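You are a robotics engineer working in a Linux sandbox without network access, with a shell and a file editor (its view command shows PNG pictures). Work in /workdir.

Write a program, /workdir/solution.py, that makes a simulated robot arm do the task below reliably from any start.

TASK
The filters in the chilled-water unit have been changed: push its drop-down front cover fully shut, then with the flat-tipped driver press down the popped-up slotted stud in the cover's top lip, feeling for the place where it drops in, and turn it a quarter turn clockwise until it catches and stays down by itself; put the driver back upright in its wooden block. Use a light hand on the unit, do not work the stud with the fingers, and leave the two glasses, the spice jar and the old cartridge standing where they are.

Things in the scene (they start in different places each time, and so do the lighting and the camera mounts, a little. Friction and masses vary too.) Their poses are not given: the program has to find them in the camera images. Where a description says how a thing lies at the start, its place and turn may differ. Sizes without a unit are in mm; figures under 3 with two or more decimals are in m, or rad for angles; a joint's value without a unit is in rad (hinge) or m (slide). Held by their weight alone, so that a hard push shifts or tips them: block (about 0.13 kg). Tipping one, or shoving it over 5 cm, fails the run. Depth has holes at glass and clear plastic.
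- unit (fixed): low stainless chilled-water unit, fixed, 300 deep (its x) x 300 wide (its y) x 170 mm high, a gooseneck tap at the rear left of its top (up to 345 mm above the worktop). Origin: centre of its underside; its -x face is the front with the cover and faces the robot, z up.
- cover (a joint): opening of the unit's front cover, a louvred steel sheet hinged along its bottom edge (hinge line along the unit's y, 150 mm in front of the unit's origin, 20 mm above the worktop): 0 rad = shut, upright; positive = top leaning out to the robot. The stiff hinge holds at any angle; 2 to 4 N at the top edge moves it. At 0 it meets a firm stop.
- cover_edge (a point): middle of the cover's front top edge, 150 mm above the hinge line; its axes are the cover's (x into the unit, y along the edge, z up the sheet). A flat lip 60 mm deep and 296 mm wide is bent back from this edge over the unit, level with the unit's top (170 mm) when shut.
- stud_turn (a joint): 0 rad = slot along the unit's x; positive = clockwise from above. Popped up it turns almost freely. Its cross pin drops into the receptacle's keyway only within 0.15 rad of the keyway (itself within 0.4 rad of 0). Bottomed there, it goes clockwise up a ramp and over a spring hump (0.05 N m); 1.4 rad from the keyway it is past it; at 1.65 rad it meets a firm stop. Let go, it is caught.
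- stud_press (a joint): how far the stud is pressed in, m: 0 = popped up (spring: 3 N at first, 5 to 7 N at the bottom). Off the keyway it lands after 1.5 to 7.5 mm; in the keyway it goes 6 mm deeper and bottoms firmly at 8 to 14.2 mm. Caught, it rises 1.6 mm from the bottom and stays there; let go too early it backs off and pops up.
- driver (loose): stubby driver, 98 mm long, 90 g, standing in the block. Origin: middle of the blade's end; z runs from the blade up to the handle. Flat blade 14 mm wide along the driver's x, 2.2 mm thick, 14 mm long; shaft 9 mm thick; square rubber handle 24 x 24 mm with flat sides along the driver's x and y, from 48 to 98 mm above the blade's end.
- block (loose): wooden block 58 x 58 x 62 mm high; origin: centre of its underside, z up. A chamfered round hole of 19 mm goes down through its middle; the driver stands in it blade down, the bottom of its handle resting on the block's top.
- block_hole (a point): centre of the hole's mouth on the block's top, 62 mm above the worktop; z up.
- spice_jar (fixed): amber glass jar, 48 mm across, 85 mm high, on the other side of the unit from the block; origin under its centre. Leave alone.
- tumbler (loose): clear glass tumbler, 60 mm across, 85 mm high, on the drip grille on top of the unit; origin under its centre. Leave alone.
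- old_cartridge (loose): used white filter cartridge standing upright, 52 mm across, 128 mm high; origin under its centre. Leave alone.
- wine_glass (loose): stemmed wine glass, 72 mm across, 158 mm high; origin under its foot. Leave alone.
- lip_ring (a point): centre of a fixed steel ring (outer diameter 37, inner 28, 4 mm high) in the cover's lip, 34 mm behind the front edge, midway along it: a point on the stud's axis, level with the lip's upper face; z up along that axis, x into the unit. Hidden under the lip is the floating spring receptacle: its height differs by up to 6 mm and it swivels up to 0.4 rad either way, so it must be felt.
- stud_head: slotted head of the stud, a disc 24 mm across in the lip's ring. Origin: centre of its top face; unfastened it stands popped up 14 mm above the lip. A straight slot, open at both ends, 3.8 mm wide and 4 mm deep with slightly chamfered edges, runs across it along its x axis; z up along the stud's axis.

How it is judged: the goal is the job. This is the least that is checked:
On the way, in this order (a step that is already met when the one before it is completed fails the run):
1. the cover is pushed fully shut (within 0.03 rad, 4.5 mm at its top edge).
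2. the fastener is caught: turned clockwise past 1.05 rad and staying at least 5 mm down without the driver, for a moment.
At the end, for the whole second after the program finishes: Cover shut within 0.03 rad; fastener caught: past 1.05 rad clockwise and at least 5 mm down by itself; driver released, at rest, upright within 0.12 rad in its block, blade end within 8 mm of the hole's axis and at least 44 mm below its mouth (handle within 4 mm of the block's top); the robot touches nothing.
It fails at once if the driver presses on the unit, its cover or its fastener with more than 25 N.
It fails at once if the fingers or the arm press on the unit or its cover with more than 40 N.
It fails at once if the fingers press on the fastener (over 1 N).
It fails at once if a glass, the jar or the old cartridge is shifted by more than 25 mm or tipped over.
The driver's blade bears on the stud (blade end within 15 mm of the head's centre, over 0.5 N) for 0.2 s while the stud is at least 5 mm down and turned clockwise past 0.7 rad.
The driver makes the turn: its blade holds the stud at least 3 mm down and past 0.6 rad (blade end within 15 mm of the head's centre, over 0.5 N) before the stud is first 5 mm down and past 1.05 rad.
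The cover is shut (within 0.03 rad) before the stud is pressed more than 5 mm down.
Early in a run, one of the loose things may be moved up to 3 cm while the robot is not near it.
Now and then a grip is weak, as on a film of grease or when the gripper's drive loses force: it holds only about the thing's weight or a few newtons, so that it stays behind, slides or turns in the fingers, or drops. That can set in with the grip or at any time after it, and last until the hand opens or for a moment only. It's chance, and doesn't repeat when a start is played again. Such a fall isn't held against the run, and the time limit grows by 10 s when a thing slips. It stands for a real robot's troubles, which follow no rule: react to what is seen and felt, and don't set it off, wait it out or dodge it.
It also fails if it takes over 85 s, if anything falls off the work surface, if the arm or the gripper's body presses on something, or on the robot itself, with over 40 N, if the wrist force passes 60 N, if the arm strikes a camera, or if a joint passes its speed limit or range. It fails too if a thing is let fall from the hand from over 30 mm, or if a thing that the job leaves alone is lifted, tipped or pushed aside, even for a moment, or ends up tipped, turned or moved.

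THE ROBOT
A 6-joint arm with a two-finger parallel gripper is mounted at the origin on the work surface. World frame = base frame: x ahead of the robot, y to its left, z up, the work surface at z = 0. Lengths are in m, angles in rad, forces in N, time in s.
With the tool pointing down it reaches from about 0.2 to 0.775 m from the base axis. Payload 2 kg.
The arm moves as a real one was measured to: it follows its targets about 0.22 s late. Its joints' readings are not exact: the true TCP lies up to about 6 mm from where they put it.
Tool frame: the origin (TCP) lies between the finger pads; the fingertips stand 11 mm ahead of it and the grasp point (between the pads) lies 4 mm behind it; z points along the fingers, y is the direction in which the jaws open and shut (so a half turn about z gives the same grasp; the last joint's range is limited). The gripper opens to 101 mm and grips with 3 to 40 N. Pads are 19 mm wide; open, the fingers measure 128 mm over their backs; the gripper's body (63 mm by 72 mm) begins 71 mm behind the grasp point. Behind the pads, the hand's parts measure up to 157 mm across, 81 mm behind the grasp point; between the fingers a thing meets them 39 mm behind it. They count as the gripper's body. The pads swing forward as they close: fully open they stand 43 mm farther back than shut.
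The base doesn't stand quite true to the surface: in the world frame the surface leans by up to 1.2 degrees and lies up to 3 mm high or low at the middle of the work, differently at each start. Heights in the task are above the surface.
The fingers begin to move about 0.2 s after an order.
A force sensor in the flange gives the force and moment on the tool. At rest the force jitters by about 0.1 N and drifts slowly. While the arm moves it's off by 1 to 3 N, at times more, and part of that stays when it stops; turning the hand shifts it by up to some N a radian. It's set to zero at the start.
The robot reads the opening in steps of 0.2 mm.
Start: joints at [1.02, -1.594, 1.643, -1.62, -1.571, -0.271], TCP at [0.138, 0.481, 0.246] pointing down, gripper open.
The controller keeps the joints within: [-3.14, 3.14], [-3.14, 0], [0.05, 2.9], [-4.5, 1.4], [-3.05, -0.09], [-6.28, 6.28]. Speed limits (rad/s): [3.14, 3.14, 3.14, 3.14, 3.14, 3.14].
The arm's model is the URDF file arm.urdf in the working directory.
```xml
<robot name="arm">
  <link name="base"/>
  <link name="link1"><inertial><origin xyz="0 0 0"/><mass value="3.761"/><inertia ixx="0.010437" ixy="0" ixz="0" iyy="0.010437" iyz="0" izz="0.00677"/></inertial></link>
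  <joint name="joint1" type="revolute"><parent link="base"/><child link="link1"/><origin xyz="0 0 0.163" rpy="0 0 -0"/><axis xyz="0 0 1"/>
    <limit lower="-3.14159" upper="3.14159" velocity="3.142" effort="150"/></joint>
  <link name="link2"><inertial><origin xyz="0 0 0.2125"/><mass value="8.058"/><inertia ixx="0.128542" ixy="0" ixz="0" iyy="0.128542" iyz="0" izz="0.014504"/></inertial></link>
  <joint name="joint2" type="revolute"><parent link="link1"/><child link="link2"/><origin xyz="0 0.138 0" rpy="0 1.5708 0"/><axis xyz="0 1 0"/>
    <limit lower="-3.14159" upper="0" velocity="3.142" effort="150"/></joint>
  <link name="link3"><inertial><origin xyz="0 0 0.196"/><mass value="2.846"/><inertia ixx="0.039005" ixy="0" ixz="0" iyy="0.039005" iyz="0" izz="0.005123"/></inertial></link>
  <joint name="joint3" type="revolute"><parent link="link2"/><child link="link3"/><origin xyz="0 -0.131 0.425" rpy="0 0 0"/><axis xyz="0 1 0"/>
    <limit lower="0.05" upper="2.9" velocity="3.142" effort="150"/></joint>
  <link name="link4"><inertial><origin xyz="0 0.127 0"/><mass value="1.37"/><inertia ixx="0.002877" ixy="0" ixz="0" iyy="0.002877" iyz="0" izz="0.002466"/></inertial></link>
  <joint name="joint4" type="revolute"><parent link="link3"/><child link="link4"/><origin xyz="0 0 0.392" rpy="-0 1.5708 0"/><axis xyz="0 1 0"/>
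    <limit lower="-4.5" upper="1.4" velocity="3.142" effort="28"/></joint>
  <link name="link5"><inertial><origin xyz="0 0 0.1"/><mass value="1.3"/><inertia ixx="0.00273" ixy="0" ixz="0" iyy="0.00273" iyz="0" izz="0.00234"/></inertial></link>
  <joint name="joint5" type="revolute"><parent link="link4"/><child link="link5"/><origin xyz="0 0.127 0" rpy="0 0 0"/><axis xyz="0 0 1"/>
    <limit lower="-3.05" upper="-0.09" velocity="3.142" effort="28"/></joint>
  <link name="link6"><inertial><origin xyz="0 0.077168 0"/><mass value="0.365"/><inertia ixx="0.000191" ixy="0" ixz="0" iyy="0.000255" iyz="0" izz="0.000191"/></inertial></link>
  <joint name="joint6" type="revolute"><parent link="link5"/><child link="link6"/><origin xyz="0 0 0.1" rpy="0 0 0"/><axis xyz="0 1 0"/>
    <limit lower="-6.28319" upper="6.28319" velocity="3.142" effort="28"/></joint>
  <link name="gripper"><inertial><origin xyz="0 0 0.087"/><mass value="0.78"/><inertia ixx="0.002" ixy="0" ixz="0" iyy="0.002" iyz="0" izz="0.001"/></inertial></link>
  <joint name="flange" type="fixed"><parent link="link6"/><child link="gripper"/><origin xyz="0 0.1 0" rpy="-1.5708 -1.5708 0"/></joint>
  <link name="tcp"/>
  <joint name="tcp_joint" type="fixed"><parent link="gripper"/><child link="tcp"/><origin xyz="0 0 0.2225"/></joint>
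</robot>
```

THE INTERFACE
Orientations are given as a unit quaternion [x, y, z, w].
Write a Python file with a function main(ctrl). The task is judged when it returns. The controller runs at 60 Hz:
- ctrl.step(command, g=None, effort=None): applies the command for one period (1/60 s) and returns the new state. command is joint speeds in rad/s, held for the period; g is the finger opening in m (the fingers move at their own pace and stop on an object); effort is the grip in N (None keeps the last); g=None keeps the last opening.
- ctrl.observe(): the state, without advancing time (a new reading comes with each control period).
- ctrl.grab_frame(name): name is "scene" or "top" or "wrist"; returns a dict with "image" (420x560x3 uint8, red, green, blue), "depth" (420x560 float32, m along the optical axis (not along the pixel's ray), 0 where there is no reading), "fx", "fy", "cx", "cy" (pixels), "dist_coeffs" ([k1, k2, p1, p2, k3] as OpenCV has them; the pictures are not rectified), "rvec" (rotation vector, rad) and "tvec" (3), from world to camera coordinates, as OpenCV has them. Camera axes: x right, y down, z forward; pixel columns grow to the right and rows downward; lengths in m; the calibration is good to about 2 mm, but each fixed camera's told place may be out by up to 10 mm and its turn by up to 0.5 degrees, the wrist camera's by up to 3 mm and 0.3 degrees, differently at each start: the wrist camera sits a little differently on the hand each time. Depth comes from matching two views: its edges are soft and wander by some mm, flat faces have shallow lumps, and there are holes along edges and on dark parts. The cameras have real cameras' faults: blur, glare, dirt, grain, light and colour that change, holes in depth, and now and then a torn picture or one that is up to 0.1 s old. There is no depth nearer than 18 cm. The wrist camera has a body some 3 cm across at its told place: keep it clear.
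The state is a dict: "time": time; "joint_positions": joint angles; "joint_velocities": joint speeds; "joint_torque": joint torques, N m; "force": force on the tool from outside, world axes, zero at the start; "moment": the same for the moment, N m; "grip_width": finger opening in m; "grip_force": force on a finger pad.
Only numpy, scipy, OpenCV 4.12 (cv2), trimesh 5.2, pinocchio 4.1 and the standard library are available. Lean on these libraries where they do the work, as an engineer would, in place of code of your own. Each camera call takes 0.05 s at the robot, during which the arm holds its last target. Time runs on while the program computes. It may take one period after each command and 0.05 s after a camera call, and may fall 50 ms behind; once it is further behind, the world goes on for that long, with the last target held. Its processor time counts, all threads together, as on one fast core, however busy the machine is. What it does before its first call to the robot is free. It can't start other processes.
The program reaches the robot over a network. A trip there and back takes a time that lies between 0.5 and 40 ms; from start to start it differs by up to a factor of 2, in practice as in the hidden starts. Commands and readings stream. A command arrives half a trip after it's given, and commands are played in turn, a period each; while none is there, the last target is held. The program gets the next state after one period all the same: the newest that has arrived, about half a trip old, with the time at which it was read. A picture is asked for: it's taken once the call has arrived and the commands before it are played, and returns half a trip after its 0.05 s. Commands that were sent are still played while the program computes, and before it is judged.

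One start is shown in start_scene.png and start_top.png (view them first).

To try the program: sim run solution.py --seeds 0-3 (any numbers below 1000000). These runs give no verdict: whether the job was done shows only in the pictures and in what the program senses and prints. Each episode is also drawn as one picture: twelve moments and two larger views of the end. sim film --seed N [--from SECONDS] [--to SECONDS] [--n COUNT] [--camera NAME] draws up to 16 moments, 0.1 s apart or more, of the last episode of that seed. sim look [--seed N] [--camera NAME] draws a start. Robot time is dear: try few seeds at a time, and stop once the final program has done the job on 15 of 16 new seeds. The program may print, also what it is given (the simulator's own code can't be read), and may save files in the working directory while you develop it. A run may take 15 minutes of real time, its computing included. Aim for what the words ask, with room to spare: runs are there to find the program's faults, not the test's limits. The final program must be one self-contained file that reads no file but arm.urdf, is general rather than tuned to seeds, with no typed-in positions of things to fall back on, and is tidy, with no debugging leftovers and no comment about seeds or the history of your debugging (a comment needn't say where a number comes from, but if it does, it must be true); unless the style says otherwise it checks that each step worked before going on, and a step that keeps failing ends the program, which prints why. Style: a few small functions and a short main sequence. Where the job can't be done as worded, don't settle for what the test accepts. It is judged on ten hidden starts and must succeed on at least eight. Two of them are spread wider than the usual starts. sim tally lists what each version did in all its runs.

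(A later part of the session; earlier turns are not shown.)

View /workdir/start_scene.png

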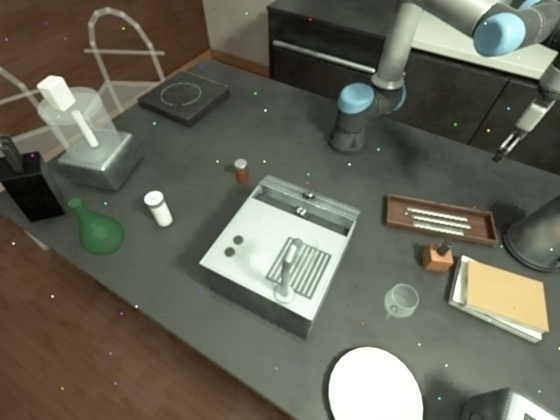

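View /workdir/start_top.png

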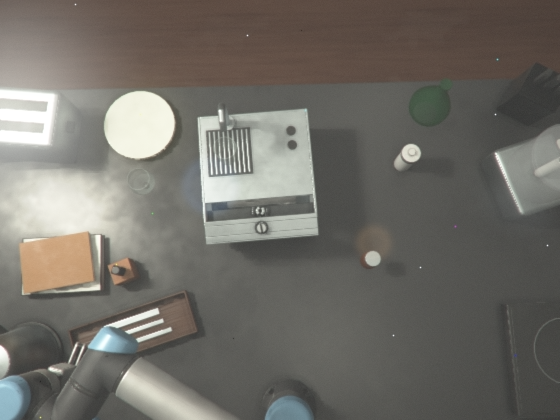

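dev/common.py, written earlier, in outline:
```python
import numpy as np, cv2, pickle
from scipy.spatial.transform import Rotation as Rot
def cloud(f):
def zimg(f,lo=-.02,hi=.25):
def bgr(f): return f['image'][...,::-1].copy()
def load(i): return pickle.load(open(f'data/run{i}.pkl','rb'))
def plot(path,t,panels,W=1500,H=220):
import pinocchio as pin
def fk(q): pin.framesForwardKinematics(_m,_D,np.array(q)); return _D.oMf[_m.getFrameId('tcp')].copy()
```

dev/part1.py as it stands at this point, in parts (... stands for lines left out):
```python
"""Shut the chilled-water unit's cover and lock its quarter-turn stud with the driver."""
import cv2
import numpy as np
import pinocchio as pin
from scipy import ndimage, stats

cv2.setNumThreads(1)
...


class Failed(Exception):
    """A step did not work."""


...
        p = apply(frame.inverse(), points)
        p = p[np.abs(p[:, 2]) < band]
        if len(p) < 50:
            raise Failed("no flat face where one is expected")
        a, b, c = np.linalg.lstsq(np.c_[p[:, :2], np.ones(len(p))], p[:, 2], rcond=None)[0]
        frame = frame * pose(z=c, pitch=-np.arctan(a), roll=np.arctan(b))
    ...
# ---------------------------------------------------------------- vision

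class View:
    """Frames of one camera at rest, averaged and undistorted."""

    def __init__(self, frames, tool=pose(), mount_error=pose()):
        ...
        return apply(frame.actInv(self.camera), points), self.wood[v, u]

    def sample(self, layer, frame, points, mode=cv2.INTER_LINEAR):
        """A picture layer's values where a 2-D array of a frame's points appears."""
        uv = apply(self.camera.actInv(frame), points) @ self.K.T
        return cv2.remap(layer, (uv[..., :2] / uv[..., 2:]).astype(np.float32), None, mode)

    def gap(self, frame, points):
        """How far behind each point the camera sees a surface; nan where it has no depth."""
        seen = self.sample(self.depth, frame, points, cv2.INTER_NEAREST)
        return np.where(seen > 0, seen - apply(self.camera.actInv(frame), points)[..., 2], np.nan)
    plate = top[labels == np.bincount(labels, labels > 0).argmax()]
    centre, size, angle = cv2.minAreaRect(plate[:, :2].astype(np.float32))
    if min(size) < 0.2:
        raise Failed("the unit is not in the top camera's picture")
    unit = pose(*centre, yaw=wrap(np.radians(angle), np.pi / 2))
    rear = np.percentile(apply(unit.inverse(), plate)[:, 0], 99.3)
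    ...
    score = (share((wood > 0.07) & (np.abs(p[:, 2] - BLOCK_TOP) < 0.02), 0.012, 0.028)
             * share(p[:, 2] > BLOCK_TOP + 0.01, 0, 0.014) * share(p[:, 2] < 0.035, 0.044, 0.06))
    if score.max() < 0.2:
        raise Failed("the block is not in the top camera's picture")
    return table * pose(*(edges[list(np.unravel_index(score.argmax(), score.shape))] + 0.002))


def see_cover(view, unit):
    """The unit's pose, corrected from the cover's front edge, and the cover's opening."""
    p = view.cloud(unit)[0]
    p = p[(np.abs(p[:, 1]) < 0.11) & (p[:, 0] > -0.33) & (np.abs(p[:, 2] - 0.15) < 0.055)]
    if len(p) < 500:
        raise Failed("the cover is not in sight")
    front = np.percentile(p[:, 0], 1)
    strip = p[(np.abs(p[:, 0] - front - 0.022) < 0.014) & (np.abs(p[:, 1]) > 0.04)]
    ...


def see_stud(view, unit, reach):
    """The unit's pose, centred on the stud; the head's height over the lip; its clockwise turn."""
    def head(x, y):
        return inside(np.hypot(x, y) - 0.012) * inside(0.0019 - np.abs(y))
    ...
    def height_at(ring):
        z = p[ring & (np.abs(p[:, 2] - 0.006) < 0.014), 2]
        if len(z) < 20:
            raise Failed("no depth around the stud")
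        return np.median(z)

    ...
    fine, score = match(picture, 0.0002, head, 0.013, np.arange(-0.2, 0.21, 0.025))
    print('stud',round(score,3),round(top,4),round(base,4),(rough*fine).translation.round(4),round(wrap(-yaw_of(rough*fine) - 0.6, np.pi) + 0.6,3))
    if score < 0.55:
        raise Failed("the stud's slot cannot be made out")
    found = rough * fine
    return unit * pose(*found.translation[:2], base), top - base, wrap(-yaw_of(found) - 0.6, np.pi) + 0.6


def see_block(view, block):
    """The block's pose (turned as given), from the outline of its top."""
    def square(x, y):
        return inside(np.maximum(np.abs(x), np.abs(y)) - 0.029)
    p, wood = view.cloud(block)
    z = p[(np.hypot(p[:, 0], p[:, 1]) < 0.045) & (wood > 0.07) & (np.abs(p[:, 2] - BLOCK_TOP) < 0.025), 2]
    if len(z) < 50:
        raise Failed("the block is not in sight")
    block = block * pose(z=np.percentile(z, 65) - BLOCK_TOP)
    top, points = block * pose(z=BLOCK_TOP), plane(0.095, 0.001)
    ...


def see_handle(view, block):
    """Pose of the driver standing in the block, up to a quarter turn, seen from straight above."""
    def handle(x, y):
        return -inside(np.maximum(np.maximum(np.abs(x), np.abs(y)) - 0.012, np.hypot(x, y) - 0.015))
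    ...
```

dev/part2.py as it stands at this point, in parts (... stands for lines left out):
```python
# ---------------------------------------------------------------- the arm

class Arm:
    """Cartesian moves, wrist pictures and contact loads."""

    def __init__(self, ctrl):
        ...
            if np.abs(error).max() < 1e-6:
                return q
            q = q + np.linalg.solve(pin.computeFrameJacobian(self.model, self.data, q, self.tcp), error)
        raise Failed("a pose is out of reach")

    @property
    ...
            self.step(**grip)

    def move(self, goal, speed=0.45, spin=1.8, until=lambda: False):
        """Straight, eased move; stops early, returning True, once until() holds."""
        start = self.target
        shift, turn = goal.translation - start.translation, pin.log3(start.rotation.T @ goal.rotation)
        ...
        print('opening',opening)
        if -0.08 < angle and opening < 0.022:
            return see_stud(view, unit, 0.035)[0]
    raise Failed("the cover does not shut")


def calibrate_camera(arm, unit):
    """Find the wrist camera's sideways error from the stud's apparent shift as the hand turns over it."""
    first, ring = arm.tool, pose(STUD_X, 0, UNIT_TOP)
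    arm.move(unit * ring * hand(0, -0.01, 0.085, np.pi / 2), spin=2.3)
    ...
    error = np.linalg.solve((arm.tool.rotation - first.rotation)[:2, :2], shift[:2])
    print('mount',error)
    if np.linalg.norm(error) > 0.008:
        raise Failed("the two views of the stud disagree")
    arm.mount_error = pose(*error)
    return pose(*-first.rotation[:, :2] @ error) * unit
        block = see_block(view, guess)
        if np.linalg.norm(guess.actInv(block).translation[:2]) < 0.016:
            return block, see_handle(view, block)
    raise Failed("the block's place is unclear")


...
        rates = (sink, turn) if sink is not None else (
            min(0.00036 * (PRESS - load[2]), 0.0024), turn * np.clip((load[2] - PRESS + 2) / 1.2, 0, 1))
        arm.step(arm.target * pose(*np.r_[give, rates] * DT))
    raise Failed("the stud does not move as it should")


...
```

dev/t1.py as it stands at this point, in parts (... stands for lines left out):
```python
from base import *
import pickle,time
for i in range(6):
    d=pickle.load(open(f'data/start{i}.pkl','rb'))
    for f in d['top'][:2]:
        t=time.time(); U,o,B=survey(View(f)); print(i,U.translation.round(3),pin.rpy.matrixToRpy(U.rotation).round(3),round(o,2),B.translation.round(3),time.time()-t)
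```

```bash
cd /workdir; cat > dev/src.py <<'E'
"""Shut the chilled-water unit's cover and lock its quarter-turn stud with the driver.

The top camera finds the unit and the block roughly, the wrist camera measures them closely,
and the cover's stop, the slot and the keyway are found by feel.
"""
from types import SimpleNamespace

import cv2
import numpy as np
import pinocchio as pin
from scipy import ndimage, stats

cv2.setNumThreads(1)

DT = 1 / 60
UNIT_TOP, UNIT_HALF, HINGE_Z, COVER_HEIGHT = 0.170, 0.150, 0.020, 0.150
STUD_X, SLOT_DEPTH = -0.116, 0.004
BLOCK_TOP, SHAFT = 0.062, 0.048
GRIP_AT = 0.070     # from the blade's end to the TCP
TRAVEL_Z = 0.30     # TCP height at which a carried driver clears the unit
LEVER = 0.32        # from the point the moments are read about to the TCP
GRIP = 40           # N
PRESS = 10          # N, more than the stud's spring takes at the bottom
SHUT = 0.022        # rad, largest opening taken as shut


class Failed(Exception):
    """A step did not work."""


# ---------------------------------------------------------------- geometry

def pose(x=0.0, y=0.0, z=0.0, yaw=0.0, pitch=0.0, roll=0.0):
    return pin.SE3(pin.rpy.rpyToMatrix(roll, pitch, yaw), np.array([x, y, z], float))


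def hand(x=0.0, y=0.0, z=0.0, yaw=0.0, pitch=0.0):
    """Tool pose with the fingers pointing down and the camera on the +x side."""
    return pose(x, y, z, yaw, pitch, np.pi)


GRIPPED = hand(z=GRIP_AT)               # the driver in the tool's frame
RING = pose(STUD_X, 0, UNIT_TOP)        # the lip's ring in the unit's frame
SEAT = pose(z=BLOCK_TOP - SHAFT)        # the standing driver in the block's frame


def apply(frame, points):
    return points @ frame.rotation.T + frame.translation


def yaw_of(frame):
    return np.arctan2(frame.rotation[1, 0], frame.rotation[0, 0])


def wrap(angle, period):
    return (angle + period / 2) % period - period / 2


def distance(a, b):
    return np.linalg.norm((a.translation - b.translation)[:2])


def grid(*axes):
    return np.stack(np.meshgrid(*axes, indexing="ij"), -1)


def plane(half, cell):
    ticks = np.arange(-round(half / cell), round(half / cell) + 1) * cell
    return grid(ticks, ticks, [0.0])[:, :, 0]


def cover_edge(opening):
    return np.array([-UNIT_HALF - COVER_HEIGHT * np.sin(opening), 0, HINGE_Z + COVER_HEIGHT * np.cos(opening)])


def level(frame, points, bands):
    """Lift and tilt a frame onto the plane formed by the points within each band of its z = 0."""
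    for band in bands:
        p = apply(frame.inverse(), points)
        p = p[np.abs(p[:, 2]) < band]
        if len(p) < 30:
            raise Failed("no flat face where one is expected")
        a, b, c = np.linalg.lstsq(np.c_[p[:, :2], np.ones(len(p))], p[:, 2], rcond=None)[0]
        frame = frame * pose(z=c, pitch=-np.arctan(a), roll=np.arctan(b))
    return frame


# ---------------------------------------------------------------- vision

class View:
    """Frames of one camera at rest, averaged and undistorted."""

    def __init__(self, frames, tool=pose(), mount_error=pose()):
        last = frames[-1]
        told = pin.SE3(pin.exp3(np.ravel(last["rvec"])), np.ravel(last["tvec"])).inverse()
        self.tool, self.camera = tool, tool * mount_error.actInv(tool.actInv(told))
        self.K = np.array([[last["fx"], 0, last["cx"]], [0, last["fy"], last["cy"]], [0, 0, 1]])
        maps = cv2.initUndistortRectifyMap(self.K, np.ravel(last["dist_coeffs"]), None, self.K,
                                           last["depth"].shape[::-1], cv2.CV_32FC1)
        depths = np.array([frame["depth"] for frame in frames], np.float32)
        depth = depths.sum(0) / np.maximum((depths > 0).sum(0, dtype=np.float32), 1)
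        self.depth = cv2.remap(depth, *maps, cv2.INTER_NEAREST)
        self.image = cv2.remap(np.mean([frame["image"] for frame in frames], 0, np.float32), *maps, cv2.INTER_LINEAR)
        redness = (self.image[..., 0] - self.image[..., 2]) / (self.image.sum(2) + 1)
        self.wood = np.float32(redness > np.median(redness[::4, ::4]) + 0.05)

    def points(self, frame, u, v, depth):
        return apply(frame.actInv(self.camera), np.c_[u * depth, v * depth, depth] @ np.linalg.inv(self.K).T)

    def cloud(self, frame, step=2):
        v, u = np.multiply(np.nonzero(self.depth[::step, ::step]), step)
        return self.points(frame, u, v, self.depth[v, u])

    def sample(self, layer, frame, points, mode=cv2.INTER_LINEAR):
        """A picture layer's values where a 2-D array of a frame's points appears."""
        uv = apply(self.camera.actInv(frame), points) @ self.K.T
        return cv2.remap(layer, np.float32(uv[..., :2] / uv[..., 2:]), None, mode)

    def gap(self, frame, points):
        """How far behind each point the camera sees a surface; nan where it has no depth."""
        seen = self.sample(self.depth, frame, points, cv2.INTER_NEAREST)
        return np.where(seen > 0, seen - apply(self.camera.actInv(frame), points)[..., 2], np.nan)

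    def heights(self, frame, half, cell):
        """Height map on plane(half, cell), its holes filled from their nearest neighbours."""
        p, size = self.cloud(frame, 1), len(plane(half, cell))
        p = p[(np.abs(p[:, :2]).max(1) < half) & (np.abs(p[:, 2] - 0.09) < 0.13)]
        heights = np.full((size, size), -1, np.float32)
        np.maximum.at(heights, tuple(np.round(p[:, :2].T / cell).astype(int) + size // 2), np.float32(p[:, 2]))
        return heights[tuple(ndimage.distance_transform_edt(heights == -1, None, False, True))]


def inside(outline):
    """Soft mask of where a signed distance is negative."""
    return np.clip(0.5 - outline / 0.0012, 0, 1)


def match(picture, cell, shape, half, yaws, least, name):
    """Pose at which shape(x, y) correlates best with a picture sampled on plane()."""
    points, fits = plane(half, cell), []
    for yaw in yaws:
        x, y, _ = apply(pose(yaw=-yaw), points).transpose(2, 0, 1)
        scores = cv2.matchTemplate(np.float32(picture), np.float32(shape(x, y)), cv2.TM_CCOEFF_NORMED)
        at = np.array(np.unravel_index(scores.argmax(), scores.shape))
        fits.append((scores.max(), yaw, *((at - len(scores) // 2) * cell)))
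    score, yaw, x, y = max(fits)
    print('   match', name, round(score, 2), np.round([x, y, yaw], 4))  #DBG
    if score < least:
        raise Failed(f"{name} cannot be made out")
    return pose(x, y, 0, yaw)


def find_unit(view):
    """Rough pose of the unit from the top camera: the largest plate at its height."""
    p = view.cloud(pose())
    p = p[(p[:, 0] > 0.2) & (np.hypot(p[:, 0], p[:, 1]) < 1.0)]
    table = level(pose(), p[::3], (0.03, 0.012, 0.006))
    heights = view.heights(table, 1.0, 0.005)
    labels = ndimage.label(ndimage.binary_opening(np.abs(heights - UNIT_TOP) < 0.012, np.ones((5, 5))))[0]
    seen = np.abs(view.gap(table * pose(z=UNIT_TOP), plane(1.0, 0.005))) < 0.02
    plate = plane(1.0, 0.005)[seen & (labels == np.bincount(labels[seen], labels[seen] > 0, 1).argmax())]
    centre, size, angle = cv2.minAreaRect(np.float32(plate[:, :2]))
    print('   unit', np.round(size, 3))  #DBG
    if not 0.2 < min(size) < max(size) < 0.42:
        raise Failed("the unit is not in the top camera's picture")
    unit = pose(*centre, yaw=wrap(np.radians(angle), np.pi / 2))
    return table * unit * pose(x=np.percentile(apply(unit.inverse(), plate)[:, 0], 99) - UNIT_HALF)


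def find_block(view, unit):
    """Rough place of the block from the top camera: wood around a handle, bare worktop around that."""
    table, points = unit * pose(yaw=-yaw_of(unit)), plane(0.7, 0.004)
    heights = view.heights(table, 0.7, 0.004)
    wood = view.sample(view.wood, table * pose(z=BLOCK_TOP), points) * (np.abs(heights - BLOCK_TOP) < 0.025)
    radius = np.linalg.norm(plane(0.06, 0.004), axis=2)

    def share(mask, inner, outer):
        ring = np.float32((radius >= inner) & (radius < outer))
        return cv2.filter2D(np.float32(mask), -1, ring / ring.sum())

    score = share(wood, 0.012, 0.028) * share(heights > BLOCK_TOP + 0.01, 0, 0.014) * share(heights < 0.035, 0.046, 0.06)
    score *= np.linalg.norm(apply(table, points)[..., :2], axis=2) < 0.78
    best = points.reshape(-1, 3)[score.argmax()]
    print('   block', score.max(), score[np.linalg.norm(points - best, axis=2) > 0.05].max())  #DBG
    if score.max() < 0.1:
        raise Failed("the block is not in the top camera's picture")
    return table * pose(*best)


def find_glass(view, table):
    """World points that glass may fill: the top camera's rays into its large depth holes."""
    holes = ndimage.binary_opening(view.depth == 0, np.ones((11, 11)))
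    v, u = np.multiply(np.nonzero(holes[::3, ::3]), 3)
    eye = table.actInv(view.camera).translation
    rays = view.points(table, u, v, np.ones(len(u))) - eye
    return apply(table, np.vstack([eye + rays * (z - eye[2]) / rays[:, 2:] for z in np.arange(0.04, 0.27, 0.03)]))


def level_unit(view, unit):
    """The unit's pose, levelled on the bare part of its top plate."""
    p = view.cloud(unit)
    plate = p[(np.abs(p[:, 1]) < 0.13) & (p[:, 0] > -0.075) & ((p[:, 0] < -0.04) | (p[:, 1] < -0.03))]
    return unit * level(pose(z=UNIT_TOP), plate, (0.015, 0.004, 0.0015, 0.001)) * pose(z=-UNIT_TOP)


def see_cover(view, unit):
    """The unit's pose, corrected from the cover's front edge, and the cover's opening."""
    p = view.cloud(unit)
    p = p[(np.abs(p[:, 1]) < 0.11) & (p[:, 0] > -0.33) & (np.abs(p[:, 2] - 0.15) < 0.055)]
    if len(p) < 500:
        raise Failed("the cover is not in sight")
    front = np.percentile(p[:, 0], 1)
    strip = p[(np.abs(p[:, 0] - front - 0.022) < 0.016) & (np.abs(p[:, 1]) > 0.04)]
    lip = level(pose(front + 0.022, 0, np.median(strip[:, 2])), strip, (0.02, 0.005, 0.002))
    opening = np.arcsin(lip.rotation[2, 0])
    p = p[(np.abs(apply(lip.inverse(), p)[:, 2]) < 0.002) & (p[:, 0] < front + 0.03)]
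    xs, bounds, _ = stats.binned_statistic(p[:, 1], p[:, 0], "min", bins=20)
    ys, seen = (bounds[1:] + bounds[:-1]) / 2, np.isfinite(xs)
    slope, x = stats.theilslopes(xs[seen], ys[seen], method="joint")[:2]
    z = lip.translation[2] + (x - lip.translation[0]) * np.tan(opening)
    print('   opening', round(opening, 3))  #DBG
    return unit * pose(x, 0, z, -np.arctan(slope)) * pose(*-cover_edge(opening)), opening


def see_stud(view, unit, reach):
    """The unit's pose, centred on the stud; the head's height over the lip; its clockwise turn."""
    def head(x, y):
        return inside(np.hypot(x, y) - 0.012) * inside(0.0019 - np.abs(y))

    def head_in_ring(x, y):
        return head(x, y) + 0.6 * inside(0.0185 - np.hypot(x, y))

    def height_of(part):
        z = p[part & (np.abs(p[:, 2] - 0.006) < 0.014), 2]
        if len(z) < 20:
            raise Failed("no depth around the stud")
        return np.median(z)

    grey, ring = view.image.mean(2), unit * RING
    picture = view.sample(grey, ring * pose(z=0.009), plane(0.019 + reach, 0.001))
    found = match(picture, 0.001, head_in_ring, 0.019, np.arange(0, np.pi, 0.2), 0.25, "the stud")
    p = view.cloud(ring * found, 1)
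    radius = np.hypot(p[:, 0], p[:, 1])
    top, lip = height_of((radius < 0.009) & (np.abs(p[:, 1]) > 0.0035)), height_of(np.abs(radius - 0.027) < 0.004)
    picture = view.sample(grey, ring * found * pose(z=top), plane(0.019, 0.0002))
    found = found * match(picture, 0.0002, head, 0.013, np.arange(-0.2, 0.21, 0.025), 0.55, "the stud's slot")
    turn = wrap(-yaw_of(found) - 0.7, np.pi) + 0.7
    print('   stud', round(top - lip, 4), round(turn, 3), found.translation[:2].round(4))  #DBG
    return unit * pose(*found.translation[:2], lip), top - lip, turn


def see_block(view, block):
    """The block's pose (turned as given), from the outline of its top."""
    def square(x, y):
        return inside(np.maximum(np.abs(x), np.abs(y)) - 0.029)

    p = view.cloud(block * pose(z=BLOCK_TOP))
    z = p[(np.hypot(p[:, 0], p[:, 1]) < 0.045) & (np.abs(p[:, 2]) < 0.018), 2]
    if len(z) < 50:
        raise Failed("the block is not in sight")
    block = block * pose(z=np.median(z))
    top, points = block * pose(z=BLOCK_TOP), plane(0.095, 0.001)
    gap = view.gap(top, points)
    picture = np.where(np.abs(gap) < 0.003, 1, view.sample(view.wood, top, points) * ~(gap > 0))
    found = match(picture, 0.001, square, 0.042, np.arange(0, np.pi / 2, 0.06), 0.5, "the block")
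    return block * pose(*found.translation)


def see_handle(view, block):
    """Pose of the driver standing in the block, up to a quarter turn, seen from straight above."""
    def handle(x, y):
        return -inside(np.maximum(np.maximum(np.abs(x), np.abs(y)) - 0.012, np.hypot(x, y) - 0.015))

    top = block * pose(z=BLOCK_TOP + 0.047)
    picture = view.sample(view.image @ np.float32([1, 0, -0.6]), top, plane(0.028, 0.0004))
    found = match(picture, 0.0004, handle, 0.017, np.arange(-np.pi / 4, np.pi / 4, 0.025), 0.6, "the handle")
    gap = view.gap(top * found, plane(0.008, 0.001))
    print('   handle gap', np.nanmedian(gap), np.isnan(gap).mean())  #DBG
    if np.mean(np.abs(gap) > 0.008) > 0.3:
        raise Failed("the driver is not seated in the block")
    return block * found * SEAT


def see_held(view):
    """How far the driver has tilted and slid in the fingers; its pose in the tool's frame."""
    def patch(x, ys, zs):
        return grid([x], ys, zs).reshape(-1, 3) / 1000

    def moved(tilt, slide):
        return pose(z=-0.004, pitch=tilt) * pose(z=0.004) * GRIPPED * pose(z=slide)

    solid = np.vstack([patch(12, [-8, -4, 4, 8], np.arange(49, 63)), patch(4, [-2, 0, 2], np.arange(16, 32))])
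    clear = np.vstack([patch(12, [-9, -7, 7, 9], np.arange(42, 49)), patch(4, [-3.5, 3.5], np.arange(2, 9))])
    options = grid(np.arange(-30, 31) * 0.02, np.arange(-32, 23) * 0.001).reshape(-1, 2)
    poses = np.array([moved(*option).homogeneous for option in options])
    gap = view.gap(view.tool, np.vstack([solid, clear]) @ poses[:, :3, :3].transpose(0, 2, 1) + poses[:, None, :3, 3])
    on, past = np.nan_to_num(np.exp(-(gap / 0.003) ** 2)), gap > 0.008
    score = (on - past)[:, :len(solid)].sum(1) - 2 * on[:, len(solid):].sum(1) - np.abs(options) @ [5, 200]
    print('   held', round(score.max()), options[score.argmax()])  #DBG
    if score.max() < 10:
        raise Failed("the driver cannot be made out in the hand")
    tilt, slide = options[score.argmax()]
    tilt, slide = tilt * (abs(tilt) > 0.05), slide * (abs(slide) > 0.0025)
    return tilt, moved(tilt, slide)


def is_broadside(view, driver):
    """Whether the blade shows its broad side along the x of the driver's given pose."""
    gap = view.gap(driver, grid([0.001], [-0.005, -0.004, 0.004, 0.005], np.linspace(0.003, 0.009, 7))[0])
    print('   broadside', np.mean(np.abs(gap) < 0.005))  #DBG
    return np.mean(np.abs(gap) < 0.005) > 0.45


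def see_fallen(view, spot, half):
    """Pose (x up) of the driver lying near a spot: a ridge of the handle's size with a shaft at one end."""
    points, heights = plane(half, 0.002), view.heights(spot, half, 0.002)
    ridges = ndimage.white_tophat(heights, (21, 21))
    labels, count = ndimage.label(ndimage.binary_opening((ridges > 0.015) & (ridges < 0.04), np.ones((6, 6))))
    for part in sorted((labels == k + 1 for k in range(count)), key=lambda part: abs(part.sum() - 24 * 50 / 4)):
        spread, axes = np.linalg.eigh(np.cov(points[part][:, :2].T))
        width, length = np.sqrt(12 * spread)
        print('   ridge', round(width, 4), round(length, 4), points[part].mean(0).round(3), np.median(ridges[part]))  #DBG
        if not (0.018 < width < 0.034 and 0.04 < length < 0.068):
            continue
        top = pose(*points[part].mean(0)[:2], np.median(heights[part]), np.arctan2(axes[1, 1], axes[0, 1]))
        p = apply(top.inverse(), points)
        shaft = (np.abs(p[..., 1]) < 0.004) & (np.abs(np.abs(p[..., 0]) - 0.047) < 0.012) & (np.abs(ridges - 0.016) < 0.01)
        if shaft.sum() < 10:
            continue
        face = view.cloud(spot * top, 1)
        face = level(pose(), face[(np.abs(face[:, :2]) < [0.018, 0.007]).all(1)], (0.008, 0.002))
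        driver = spot * top * face * pose(yaw=np.pi * (p[shaft][:, 0].mean() > 0))
        return driver * pose(-SHAFT - 0.025, 0, -0.012, np.pi, -np.pi / 2)
    raise Failed("the fallen driver is not in sight")


# ---------------------------------------------------------------- the arm

class Arm:
    """Cartesian moves, wrist pictures and contact loads."""

    def __init__(self, ctrl):
        self.model = pin.buildModelFromUrdf("arm.urdf")
        self.data, self.tcp = self.model.createData(), self.model.getFrameId("tcp")
        self.ctrl, self.state = ctrl, ctrl.observe()
        self.q = np.array(self.state["joint_positions"])
        self.wrenches, self.zero = [], np.zeros(6)
        self.mount_error = pose()
        self.carrying, self.lost_at = False, None

    def fk(self, q):
        pin.framesForwardKinematics(self.model, self.data, np.asarray(q))
        return self.data.oMf[self.tcp].copy()

    def ik(self, goal):
        """Joints for a pose, near the present ones; None if it is out of reach."""
        q = self.q
        for _ in range(40):
            error = pin.log6(self.fk(q).actInv(goal)).vector
            if np.abs(error).max() < 1e-6:
                return q if 0.3 < q[2] < 2.8 and -2.9 < q[4] < -0.25 else None
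            change = np.linalg.solve(pin.computeFrameJacobian(self.model, self.data, q, self.tcp), error)
            q = q + change / max(1, np.abs(change).max() / 0.3)
        return None

    @property
    def target(self):
        return self.fk(self.q)

    @property
    def tool(self):
        return self.fk(self.state["joint_positions"])

    @property
    def weak(self):
        return self.state["grip_force"] < 0.7 * GRIP

    def step(self, goal=None, **grip):
        q = self.q if goal is None else self.ik(goal)
        if q is None:
            raise Failed("a pose is out of reach")
        change = (q - self.q) / max(1, np.abs(q - self.q).max() / (2.6 * DT))
        self.q, self.state = self.q + change, self.ctrl.step(change / DT, **grip)
        self.wrenches.append(np.r_[self.state["force"], self.state["moment"]])
        if self.carrying and self.state["grip_width"] < 0.016:
            self.carrying, self.lost_at = False, self.tool
            raise Failed("the driver slipped out of the fingers")

    def wait(self, seconds, **grip):
        for _ in range(round(seconds / DT)):
            self.step(**grip)

    def move(self, goal, speed=0.45, spin=2.0, until=lambda: False):
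        """Straight, eased move; stops early, returning True, once until() holds."""
        start = self.target
        shift, turn = goal.translation - start.translation, pin.log3(start.rotation.T @ goal.rotation)
        seconds = 0.2 + 1.4 * max(np.linalg.norm(shift) / speed, np.linalg.norm(turn) / spin)
        for s in np.linspace(0, 1, round(seconds / DT) + 1)[1:]:
            s = s * s * (3 - 2 * s)
            self.step(pin.SE3(start.rotation @ pin.exp3(s * turn), start.translation + s * shift))
            if until():
                return True
        return False

    def travel(self, goal):
        """Move to a pose, over the top of things unless it is near."""
        if distance(self.target, goal) > 0.08:
            for end in (self.target, goal):
                above = pose(z=max(0, TRAVEL_Z - end.translation[2])) * end
                if above.translation[2] > end.translation[2] + 0.025:
                    self.move(above)
        self.move(goal)

    def grasp(self):
        self.wait(0.7, g=0.0, effort=GRIP)
        self.carrying, self.lost_at = True, None

    def release(self, opening, seconds):
        self.carrying = False
        self.wait(seconds, g=opening)

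    def look(self, settle=0.45):
        self.wait(settle)
        frames = [self.ctrl.grab_frame("wrist") for _ in range(2)]
        self.step()
        return View(frames, self.tool, self.mount_error)

    def see(self, measure, *args):
        """measure(view, *args) on a fresh wrist view, looking again if that fails."""
        try:
            return measure(self.look(), *args)
        except Failed:
            return measure(self.look(0.1), *args)

    def tare(self):
        self.wait(0.35)
        self.zero = np.mean(self.wrenches[-8:], 0)

    def push(self):
        """Downward force that the hand puts on things."""
        return np.mean(self.wrenches[-3:], 0)[2] - self.zero[2]

    def shove(self, reach):
        """Force along the tool's x and y at reach beyond the TCP, from the moments, which are steadier."""
        moment = (self.zero - np.mean(self.wrenches[-3:], 0))[3:] @ self.tool.rotation
        return np.array([moment[1], -moment[0]]) / (LEVER + reach)

    def twist(self):
        """Rise in clockwise torque over the last half second, which leaves out the sensor's drift."""
        return np.mean(self.wrenches[-4:], 0)[5] - np.mean(self.wrenches[-34:-26], 0)[5]


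# ---------------------------------------------------------------- the cover

def survey(ctrl):
    view = View([ctrl.grab_frame("top") for _ in range(3)])
    unit = find_unit(view)
    return SimpleNamespace(unit=unit, block=find_block(view, unit), top_view=view, crosswise=False)


def push_cover(arm, unit, opening):
    """Push the cover's edge along its arc with the side of the shut fingers; True if it met its stop."""
    def finger(angle):
        # The fingers rise a little faster than the edge, so that their friction helps to lift it.
        return unit * hand(*cover_edge(angle) + [-0.0095, -0.065, -0.006 - 0.02 * max(angle, 0)])

    angle = max(opening, 0) + 0.1
    arm.move(finger(angle) * pose(z=-0.07))
    arm.move(finger(angle), 0.25)
    arm.tare()
    while angle > -0.08 and arm.shove(0)[0] < (6.5 if angle < 0.08 else 18):
        angle -= np.clip(2.5 * (angle - 0.02), 0.03, 0.35) * DT
        arm.step(finger(angle))
    print('cover stop', round(angle, 3), arm.state['time'])  #DBG
    arm.move(arm.target * pose(x=-0.012))
    arm.move(arm.target * pose(z=-0.06))
    return -0.08 < angle < 0.08


def shut_cover(arm, scene):
    arm.step(g=0.0, effort=20)
    arm.travel(scene.unit * hand(-0.22, 0, 0.28))
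    scene.unit, opening = arm.see(see_cover, scene.unit)
    for _ in range(3):
        stopped = push_cover(arm, scene.unit, opening)
        arm.move(scene.unit * RING * hand(-0.01, 0, 0.085))
        scene.unit, opening = arm.see(lambda view: see_cover(view, level_unit(view, scene.unit)))
        if stopped and opening < SHUT:
            return
    raise Failed("the cover does not shut")


def calibrate_camera(arm, scene):
    """Find the wrist camera's sideways error from the stud's apparent shift as the hand turns over it."""
    first, tool = see_stud(arm.look(0), scene.unit, 0.035)[0], arm.tool
    arm.move(first * RING * hand(0, -0.01, 0.085, np.pi / 2), spin=2.3)
    arm.wait(0.1)
    second = arm.see(see_stud, first, 0.012)[0]
    shift = (second * RING).translation - (first * RING).translation
    error = np.linalg.solve((arm.tool.rotation - tool.rotation)[:2, :2], shift[:2])
    print('mount', error.round(4), arm.state['time'])  #DBG
    if np.linalg.norm(error) > 0.008:
        raise Failed("the two views of the stud disagree")
    arm.mount_error = pose(*error)
    scene.unit = pose(*-tool.rotation[:, :2] @ error) * first
    scene.block = scene.unit * pose(*scene.unit.actInv(scene.block).translation[:2], yaw=-yaw_of(scene.unit))


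# ---------------------------------------------------------------- the driver

def find_driver(arm, scene):
    """Look straight down on the block; the pose of the driver standing in it."""
    arm.step(g=0.055)
    for _ in range(3):
        guess = scene.block
        arm.travel(guess * hand(-0.041, -0.006, 0.16, pitch=-0.3))
        view, scene.block = arm.see(lambda view: (view, see_block(view, guess)))
        if distance(guess, scene.block) < 0.016:
            return see_handle(view, scene.block)
    raise Failed("the block's place is unclear")


def take_driver(arm, scene, driver):
    """Draw the driver from the block, firmly held, with its blade edge-on to the camera."""
    grasp = driver * pose(yaw=scene.crosswise * np.pi / 2) * GRIPPED.inverse()
    arm.move(grasp * pose(z=-0.05))
    arm.move(grasp, 0.15)
    arm.wait(0.2)
    arm.grasp()
    arm.move(grasp * pose(z=-0.09), 0.18)
    view, (tilt, held) = arm.see(lambda view: (view, see_held(view)))
    scene.crosswise = is_broadside(view, view.tool * held)
    print('taken', arm.state['time'], arm.state['grip_width'], arm.state['grip_force'])  #DBG
    if scene.crosswise:
        raise Failed("the blade lies across the fingers")
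    if arm.weak or not held.isApprox(GRIPPED):
        raise Failed("the grip on the driver is not firm")


def put_back(arm, scene, held=None):
    """Lower the driver into the block's hole until its handle rests, and let go."""
    def over_hole(height, back=0.0):
        return scene.block * SEAT * pose(-back, 0, height) * held.inverse()

    if held is None:
        arm.travel(scene.block * hand(-0.01, 0, 0.2))
        held = arm.see(see_held)[1]
        scene.block = see_block(arm.look(0), scene.block)
    else:
        arm.travel(over_hole(SHAFT + 0.04, 0.03))
        scene.block = arm.see(see_block, scene.block)
    arm.move(over_hole(SHAFT + 0.004), 0.15)
    arm.tare()
    for height, speed, force in ((SHAFT - 0.008, 0.014, 3), (0.005, 0.07, 5), (-0.005, 0.008, 2)):
        if arm.move(over_hole(height), speed, until=lambda: arm.push() > force):
            break
    left = scene.block.actInv(arm.tool * held).translation[2] - SEAT.translation[2]
    print('seated', round(left, 4), arm.state['time'])  #DBG
    if left > 0.012:
        arm.move(over_hole(SHAFT + 0.04), 0.2)
        raise Failed("the blade does not go into the block's hole")
    arm.move(pose(z=0.0004) * arm.tool)
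    arm.release(0.055, 0.55)
    arm.move(arm.target * pose(z=-0.06), 0.25)


def is_free(grasp, obstacles):
    """Whether the fingers, the hand and its camera keep clear of the points on their way to a grasp."""
    x, y, z = apply(grasp.inverse(), obstacles).T
    fingers = (z < 0.008) & (np.abs(x) < 0.01) & (np.abs(np.abs(y) - 0.032) < 0.012 - 0.4 * np.minimum(z, 0))
    body = (z < -0.06) & (np.abs(x) < 0.045) & (np.abs(y) < 0.085)
    camera = (z < -0.135) & (np.abs(x - 0.07) < 0.05) & (np.abs(y) < 0.04)
    return np.sum((fingers & (z > -0.06) | body | camera) & (z > -0.33)) < 10


def pick_up(arm, scene):
    """Grasp the fallen driver aslant, so that the hand can stand it up; its pose in the tool's frame."""
    def flat(frame):
        return scene.block * pose(*scene.block.actInv(frame).translation[:2])

    arm.step(g=0.05)
    arm.move(pose(z=max(0, TRAVEL_Z - arm.target.translation[2])) * arm.target)
    spot = flat(arm.lost_at or scene.block)
    for back in (0.06, 0.2, -0.06):
        arm.move(spot * hand(-back, 0, 0.38, pitch=-0.3))
        wide = arm.look()
        try:
            driver = see_fallen(wide, spot, 0.35)
            break
        except Failed as trouble:
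            print(trouble)
    else:
        raise Failed("the driver is lost")
    middle = driver * pose(z=0.05)
    arm.move(pose(z=scene.block.actInv(middle).translation[2]) * flat(middle) * hand(-0.05, 0, 0.18, pitch=-0.3))
    view, driver = arm.see(lambda view: (view, see_fallen(view, flat(middle), 0.12)))
    obstacles = np.vstack([wide.cloud(pose()), find_glass(scene.top_view, scene.block)])
    obstacles = obstacles[obstacles[:, 2] < wide.tool.translation[2] - 0.02]
    for slant in (0.8, 0.6, 0.42):
        grasp = driver * pose(0.006, 0, GRIP_AT + 0.003) * hand(pitch=np.pi / 2 - slant, yaw=np.pi) * pose(yaw=0)
        print('slant', slant, is_free(grasp, obstacles), arm.ik(grasp * pose(z=-0.05)), grasp)  #DBG
        if is_free(grasp, obstacles) and arm.ik(grasp * pose(z=-0.05)) is not None:
            break
    else:
        raise Failed("the fallen driver lies where the hand cannot get at it")
    scene.crosswise = is_broadside(view, driver)
    ready = grasp * pose(z=-0.05)
    arm.move(pose(z=max(0, TRAVEL_Z - ready.translation[2])) * ready)
    arm.move(ready)
    arm.move(grasp, 0.1)
    arm.wait(0.2)
    arm.grasp()
    arm.move(pose(z=TRAVEL_Z - grasp.translation[2]) * grasp, 0.35)
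    return grasp.actInv(driver)


def stow_driver(arm, scene):
    """Get the driver standing in its block from wherever it is; its pose there."""
    held = None
    for _ in range(4):
        try:
            if arm.lost_at is not None and distance(arm.lost_at, scene.block) > 0.04:
                held = pick_up(arm, scene)
            if arm.carrying:
                put_back(arm, scene, held)
            try:
                driver = find_driver(arm, scene)
            except Failed as trouble:
                print(trouble)
                held = pick_up(arm, scene)
            else:
                arm.lost_at = None
                return driver
        except Failed as trouble:
            print(trouble)
    raise Failed("the driver cannot be got into its block")


# ---------------------------------------------------------------- the stud

def work(arm, until, turn=0.0, sink=None):
    """Turn the blade clockwise, yielding sideways, until() holds.

    It sinks at the given speed. Without one it presses with PRESS and turns only while the stud
    bears that force, so it pauses and follows wherever the stud gives way.
    """
    start = arm.tool
    for _ in range(round(18 / DT)):
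        if until():
            return
        if start.actInv(arm.tool).translation[2] > 0.032:
            break
        shove, spare = arm.shove(GRIP_AT), PRESS - arm.push()
        give = -0.0004 * (shove - np.clip(shove, -0.6, 0.6))
        if sink is None:
            rates = min(0.00046 * spare, 0.003), turn * np.clip((2 - spare) / 1.2, 0, 1)
        else:
            rates = sink, turn
        arm.step(arm.target * pose(*np.r_[give, rates] * DT))
    raise Failed("the stud does not move as it should")


def enter_slot(arm, scene, held, height, turn):
    """Line the blade up with the slot from close by and lower it until it bears on the slot's floor."""
    def on_head(back=0.0, above=0.0):
        return scene.unit * RING * pose(z=height, yaw=-turn) * pose(-back, 0, above) * held.inverse()

    def depth():
        return on_head().actInv(arm.tool).translation[2]

    arm.move(on_head(0.02, 0.014), 0.25)
    scene.unit, height, turn = arm.see(see_stud, scene.unit, 0.006)
    arm.move(on_head(above=0.003), 0.1)
    arm.tare()
    work(arm, lambda: arm.push() > 1.6 or depth() > SLOT_DEPTH + 0.003, sink=0.004)
    print('touch', round(depth(), 4), arm.push().round(2), arm.shove(GRIP_AT).round(2), arm.state['time'])  #DBG
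    if depth() < 0.4 * SLOT_DEPTH:
        raise Failed("the blade missed the slot")


def find_keyway(arm, angle):
    """Sweep the pressed stud across the keyway's range; the blade's angle where it dropped in."""
    def swept():
        trace.append((angle(), start.actInv(arm.tool).translation[2]))
        return angle() > 0.5 or arm.twist() > 0.09

    work(arm, lambda: angle() < -0.55 or arm.twist() < -0.07, turn=-0.6, sink=0)
    work(arm, lambda: arm.push() > PRESS - 1)
    start, trace = arm.tool, []
    print('landed', arm.state['time'])  #DBG
    work(arm, swept, turn=0.35)
    angles, depths = np.transpose(trace)
    print('swept', arm.state['time'], angles[-1].round(3), depths[-1].round(4), angles[np.argmax(depths > depths[-1] - 0.003)].round(3))  #DBG
    if depths[-1] < 0.005:
        raise Failed("the stud did not drop into its keyway")
    return angles[np.argmax(depths > depths[-1] - 0.003)]


def turn_stud(arm, scene):
    """Find the keyway, then turn the bottomed stud over the hump and gently up to its stop."""
    def angle():
        return -yaw_of(scene.unit.actInv(arm.tool))

    key = find_keyway(arm, angle)
    # The blade's play in the slot puts the hump's end near key + 1.65 and the stop near key + 1.9.
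    work(arm, lambda: angle() > key + 1.55 or arm.twist() > 0.13, turn=0.6)
    print('fast', round(angle() - key, 3), arm.state['time'])  #DBG
    work(arm, lambda: angle() > key + 2.0 or arm.twist() > (0.04 if angle() > key + 1.7 else 0.11), turn=0.2)
    print('stop', round(angle() - key, 3), arm.twist().round(3), arm.state['time'])  #DBG
    arm.move(arm.tool * pose(yaw=-0.1))
    arm.wait(0.2)


def leave_slot(arm, slid):
    """Lift the blade out, easing any twist that wedges it; a slack grip is first renewed while it stands."""
    if arm.carrying and (arm.weak or slid):
        print("renewing the grip on the driver")
        arm.move(arm.tool)
        arm.release(0.032, 0.4)
        arm.grasp()
    for _ in range(round(0.7 / DT)):
        arm.step(arm.target * pose(z=-0.012 * DT, yaw=-0.5 * DT * (arm.push() < -4)))
    arm.move(arm.target * pose(z=-0.03), 0.2)


def lock_stud(arm, scene):
    """Press and turn the stud until the camera shows it staying down by itself."""
    hover = scene.unit * RING * hand(-0.018, 0, TRAVEL_Z - UNIT_TOP - 0.01)
    for tries_left in (2, 1, 0):
        arm.travel(hover)
        view, (scene.unit, height, turn) = arm.see(lambda view: (view, see_stud(view, scene.unit, 0.01)))
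        if see_cover(view, scene.unit)[1] > SHUT:
            raise Failed("the cover has come open")
        if height < 0.0087 and turn > 1.1:
            return
        if not (tries_left and arm.carrying):
            break
        tilt, held = see_held(view)
        if tilt:
            raise Failed("the driver has tilted in the fingers")
        try:
            enter_slot(arm, scene, held, height, turn)
            turn_stud(arm, scene)
        except Failed as trouble:
            print(trouble)
        try:
            # A blade reckoned to be below the lip, less the slot's depth, has slid up in the fingers.
            leave_slot(arm, (scene.unit * RING).actInv(arm.tool * held).translation[2] < -SLOT_DEPTH - 0.003)
        except Failed as trouble:
            print(trouble)
    raise Failed("the stud is not caught")


def fasten(arm, scene):
    """Lock the stud with the driver, taking the driver afresh from its block after any trouble."""
    for _ in range(4):
        driver = stow_driver(arm, scene)
        try:
            take_driver(arm, scene, driver)
            lock_stud(arm, scene)
            return True
        except Failed as trouble:
            print(trouble)
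    return False


def main(ctrl):
    arm = Arm(ctrl)
    try:
        scene = survey(ctrl)
        shut_cover(arm, scene)
        calibrate_camera(arm, scene)
        locked = fasten(arm, scene)
        stow_driver(arm, scene)
        print("Done: cover shut, stud caught, driver in its block." if locked else "Gave up on the stud.")
    except Failed as trouble:
        print("Stopped:", trouble)
E
cat > dev/t4.py <<'E'
from src import *
from common import load, fk
import time,pickle
np.set_printoptions(precision=4,suppress=True)
for i in range(6):
    d=pickle.load(open(f'data/start{i}.pkl','rb')); t=time.time(); v=View(d['top']); U=find_unit(v); B=find_block(v,U); print(U.translation,yaw_of(U),B.translation,time.time()-t, len(find_glass(v,U)))
def V(fr,k): return View([fr[1+2*k][3],fr[2+2*k][3]],fk(fr[2+2*k][1]['joint_positions']))
for i in range(5):
    st,fr=load(i); v=View([fr[0][3]]); U=find_unit(v); B=find_block(v,U); print('run',i,U.translation,yaw_of(U))
    v=V(fr,7 if i<2 else 1); B=see_block(v,B); H=see_handle(v,B); print(B.translation,H.translation,yaw_of(H))
    if i>=2:
        for k in (4,5): print(' block',see_block(V(fr,k),B).translation); t=time.time(); see_held(V(fr,k)); print(time.time()-t)
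D=pose(-0.073,0,-0.012,np.pi,-np.pi/2); print(D)
for yw in (0,np.pi):
  print(D*pose(0.006,0,.073)*hand(pitch=np.pi/2-0.6,yaw=yw), D*pose(0.006,0,.073)*hand(pitch=-np.pi/2+0.6,yaw=yw))
print(hand(pitch=.6))
E
python dev/t4.py
```

```text
   unit [0.29 0.23]
   block 0.7421306 0.14299317
[ 0.6599 -0.01    0.0097] -2.3939806614228396e-06 [0.412 0.366 0.006] 0.24076604843139648 3704
   unit [0.293 0.237]
   block 0.77659786 0.14364421
[0.6933 0.0729 0.012 ] -0.09067028674521535 [0.4452 0.4448 0.0159] 0.19652414321899414 4584
   unit [0.234 0.296]
   block 0.81507164 0.02855384
[ 0.6966  0.0162 -0.0055] 0.14609037535298874 [ 0.4326 -0.4078 -0.0034] 0.19388937950134277 4528
   unit [0.298 0.241]
   block 0.7931234 0.07380618
[0.6662 0.0667 0.0041] -0.15428965889579993 [0.4102 0.4187 0.0098] 0.19033265113830566 4352
   unit [0.291 0.238]
   block 0.7690784 0.05194499
[0.7007 0.1405 0.0072] -0.05549841714179605 [0.4248 0.4724 0.0138] 0.16888117790222168 4608
   unit [0.294 0.239]
   block 0.82627773 0.19953685
[ 0.7034 -0.0348 -0.0115] -0.14192067128247357 [ 0.4235 -0.3828 -0.0057] 0.17909502983093262 4032
   unit [0.236 0.293]
   block 0.8420736 0.06808787
run 0 [ 0.695   0.0186 -0.0056] 0.14197149300272016
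   match the block 0.75 [ 0.    -0.014  0.   ]
   match the handle 0.92 [-0.0004 -0.0008  0.3896]
   handle gap -0.004462641202099882 0.0
[ 0.4351 -0.4234  0.0033] [ 0.435  -0.4243  0.0173] 0.3896215921174041
   unit [0.296 0.231]
   block 0.7759766 0.14780274
run 1 [0.6925 0.0742 0.0119] -0.09966392688883599
   match the block 0.78 [-0.013 -0.003  1.2  ]
   match the handle 0.88 [ 0.0012 -0.002  -0.5604]
   handle gap -0.004322530064135632 0.0
[0.4315 0.4474 0.006 ] [0.4327 0.4451 0.0199] -0.5603375885600383
   unit [0.227 0.292]
   block 0.75010586 0.119173184
run 2 [ 0.6564 -0.0103  0.0098] 0.05124390634616122
   match the block 0.76 [0.007 0.009 0.   ]
   match the handle 0.86 [ 0.0004 -0.002  -0.6604]
   handle gap -0.00434507705530518 0.0
[0.4195 0.3747 0.    ] [0.4197 0.3727 0.014 ] -0.6604708940185556
   match the block 0.85 [0.002 0.    0.   ]
 block [ 0.4215  0.3747 -0.0001]
   held 75 [0.02  0.001]
0.16504788398742676
   match the block 0.85 [0.001 0.001 0.   ]
 block [ 0.4205  0.3757 -0.0004]
   held 41 [0.02  0.001]
0.12283730506896973
   unit [0.288 0.238]
   block 0.76109326 0.058081057
run 3 [0.702  0.1418 0.0069] -0.10672847551389514
   match the block 0.79 [0.    0.003 1.32 ]
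   match the handle 0.83 [ 0.0004 -0.0028 -0.1854]
   handle gap -0.004268783253297853 0.0
[0.422  0.4729 0.0085] [0.4225 0.4698 0.0224] -0.18538728474197544
   match the block 0.87 [ 0.003 -0.002  1.32 ]
 block [0.425  0.4709 0.0078]
   held 76 [0. 0.]
0.1627519130706787
   match the block 0.85 [ 0.001 -0.001  1.32 ]
 block [0.423  0.4719 0.0081]
   held 78 [0.    0.002]
0.1353304386138916
   unit [0.296 0.244]
   block 0.8099716 0.2655088
run 4 [ 0.7029 -0.0349 -0.0109] -0.13257426756929258
   match the block 0.77 [ 0.003 -0.004  1.56 ]
   match the handle 0.95 [ 0.0004 -0.0016  0.2396]
   handle gap -0.0042156241448174925 0.0
[ 0.4302 -0.3829  0.0058] [ 0.4308 -0.3844  0.0198] 0.23965308417948358
   match the block 0.85 [0.001 0.    0.   ]
 block [ 0.4312 -0.3829  0.0062]
   held 72 [0.02  0.001]
0.12501263618469238
   match the block 0.88 [-0.001  0.001  1.56 ]
 block [ 0.4292 -0.3819  0.007 ]
   held 72 [0.02  0.001]
0.1041862964630127
  R =
-2.22045e-16 -1.22465e-16            1
 2.46519e-32           -1 -1.22465e-16
           1            0  2.22045e-16
  p = -0.073      0 -0.012

  R =
  -0.825336 1.91613e-16   -0.564642
1.01074e-16           1 1.91613e-16
   0.564642 1.01074e-16   -0.825336
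  p =            0 -8.93992e-18       -0.006
   R =
    0.825336  1.91613e-16    -0.564642
-1.01074e-16            1  1.91613e-16
    0.564642 -1.01074e-16     0.825336
  p =            0 -8.93992e-18       -0.006

  R =
   -0.825336 -5.33159e-17    -0.564642
 3.19257e-17           -1  4.77585e-17
   -0.564642  2.13902e-17     0.825336
  p =            0 -8.93992e-18       -0.006
   R =
    0.825336 -5.33159e-17    -0.564642
-1.70223e-16           -1  -1.5439e-16
   -0.564642  2.23539e-16    -0.825336
  p =            0 -8.93992e-18       -0.006

  R =
    0.825336  6.91488e-17    -0.564642
-6.16298e-33           -1 -1.22465e-16
   -0.564642  1.01074e-16    -0.825336
  p = 0 0 0
```

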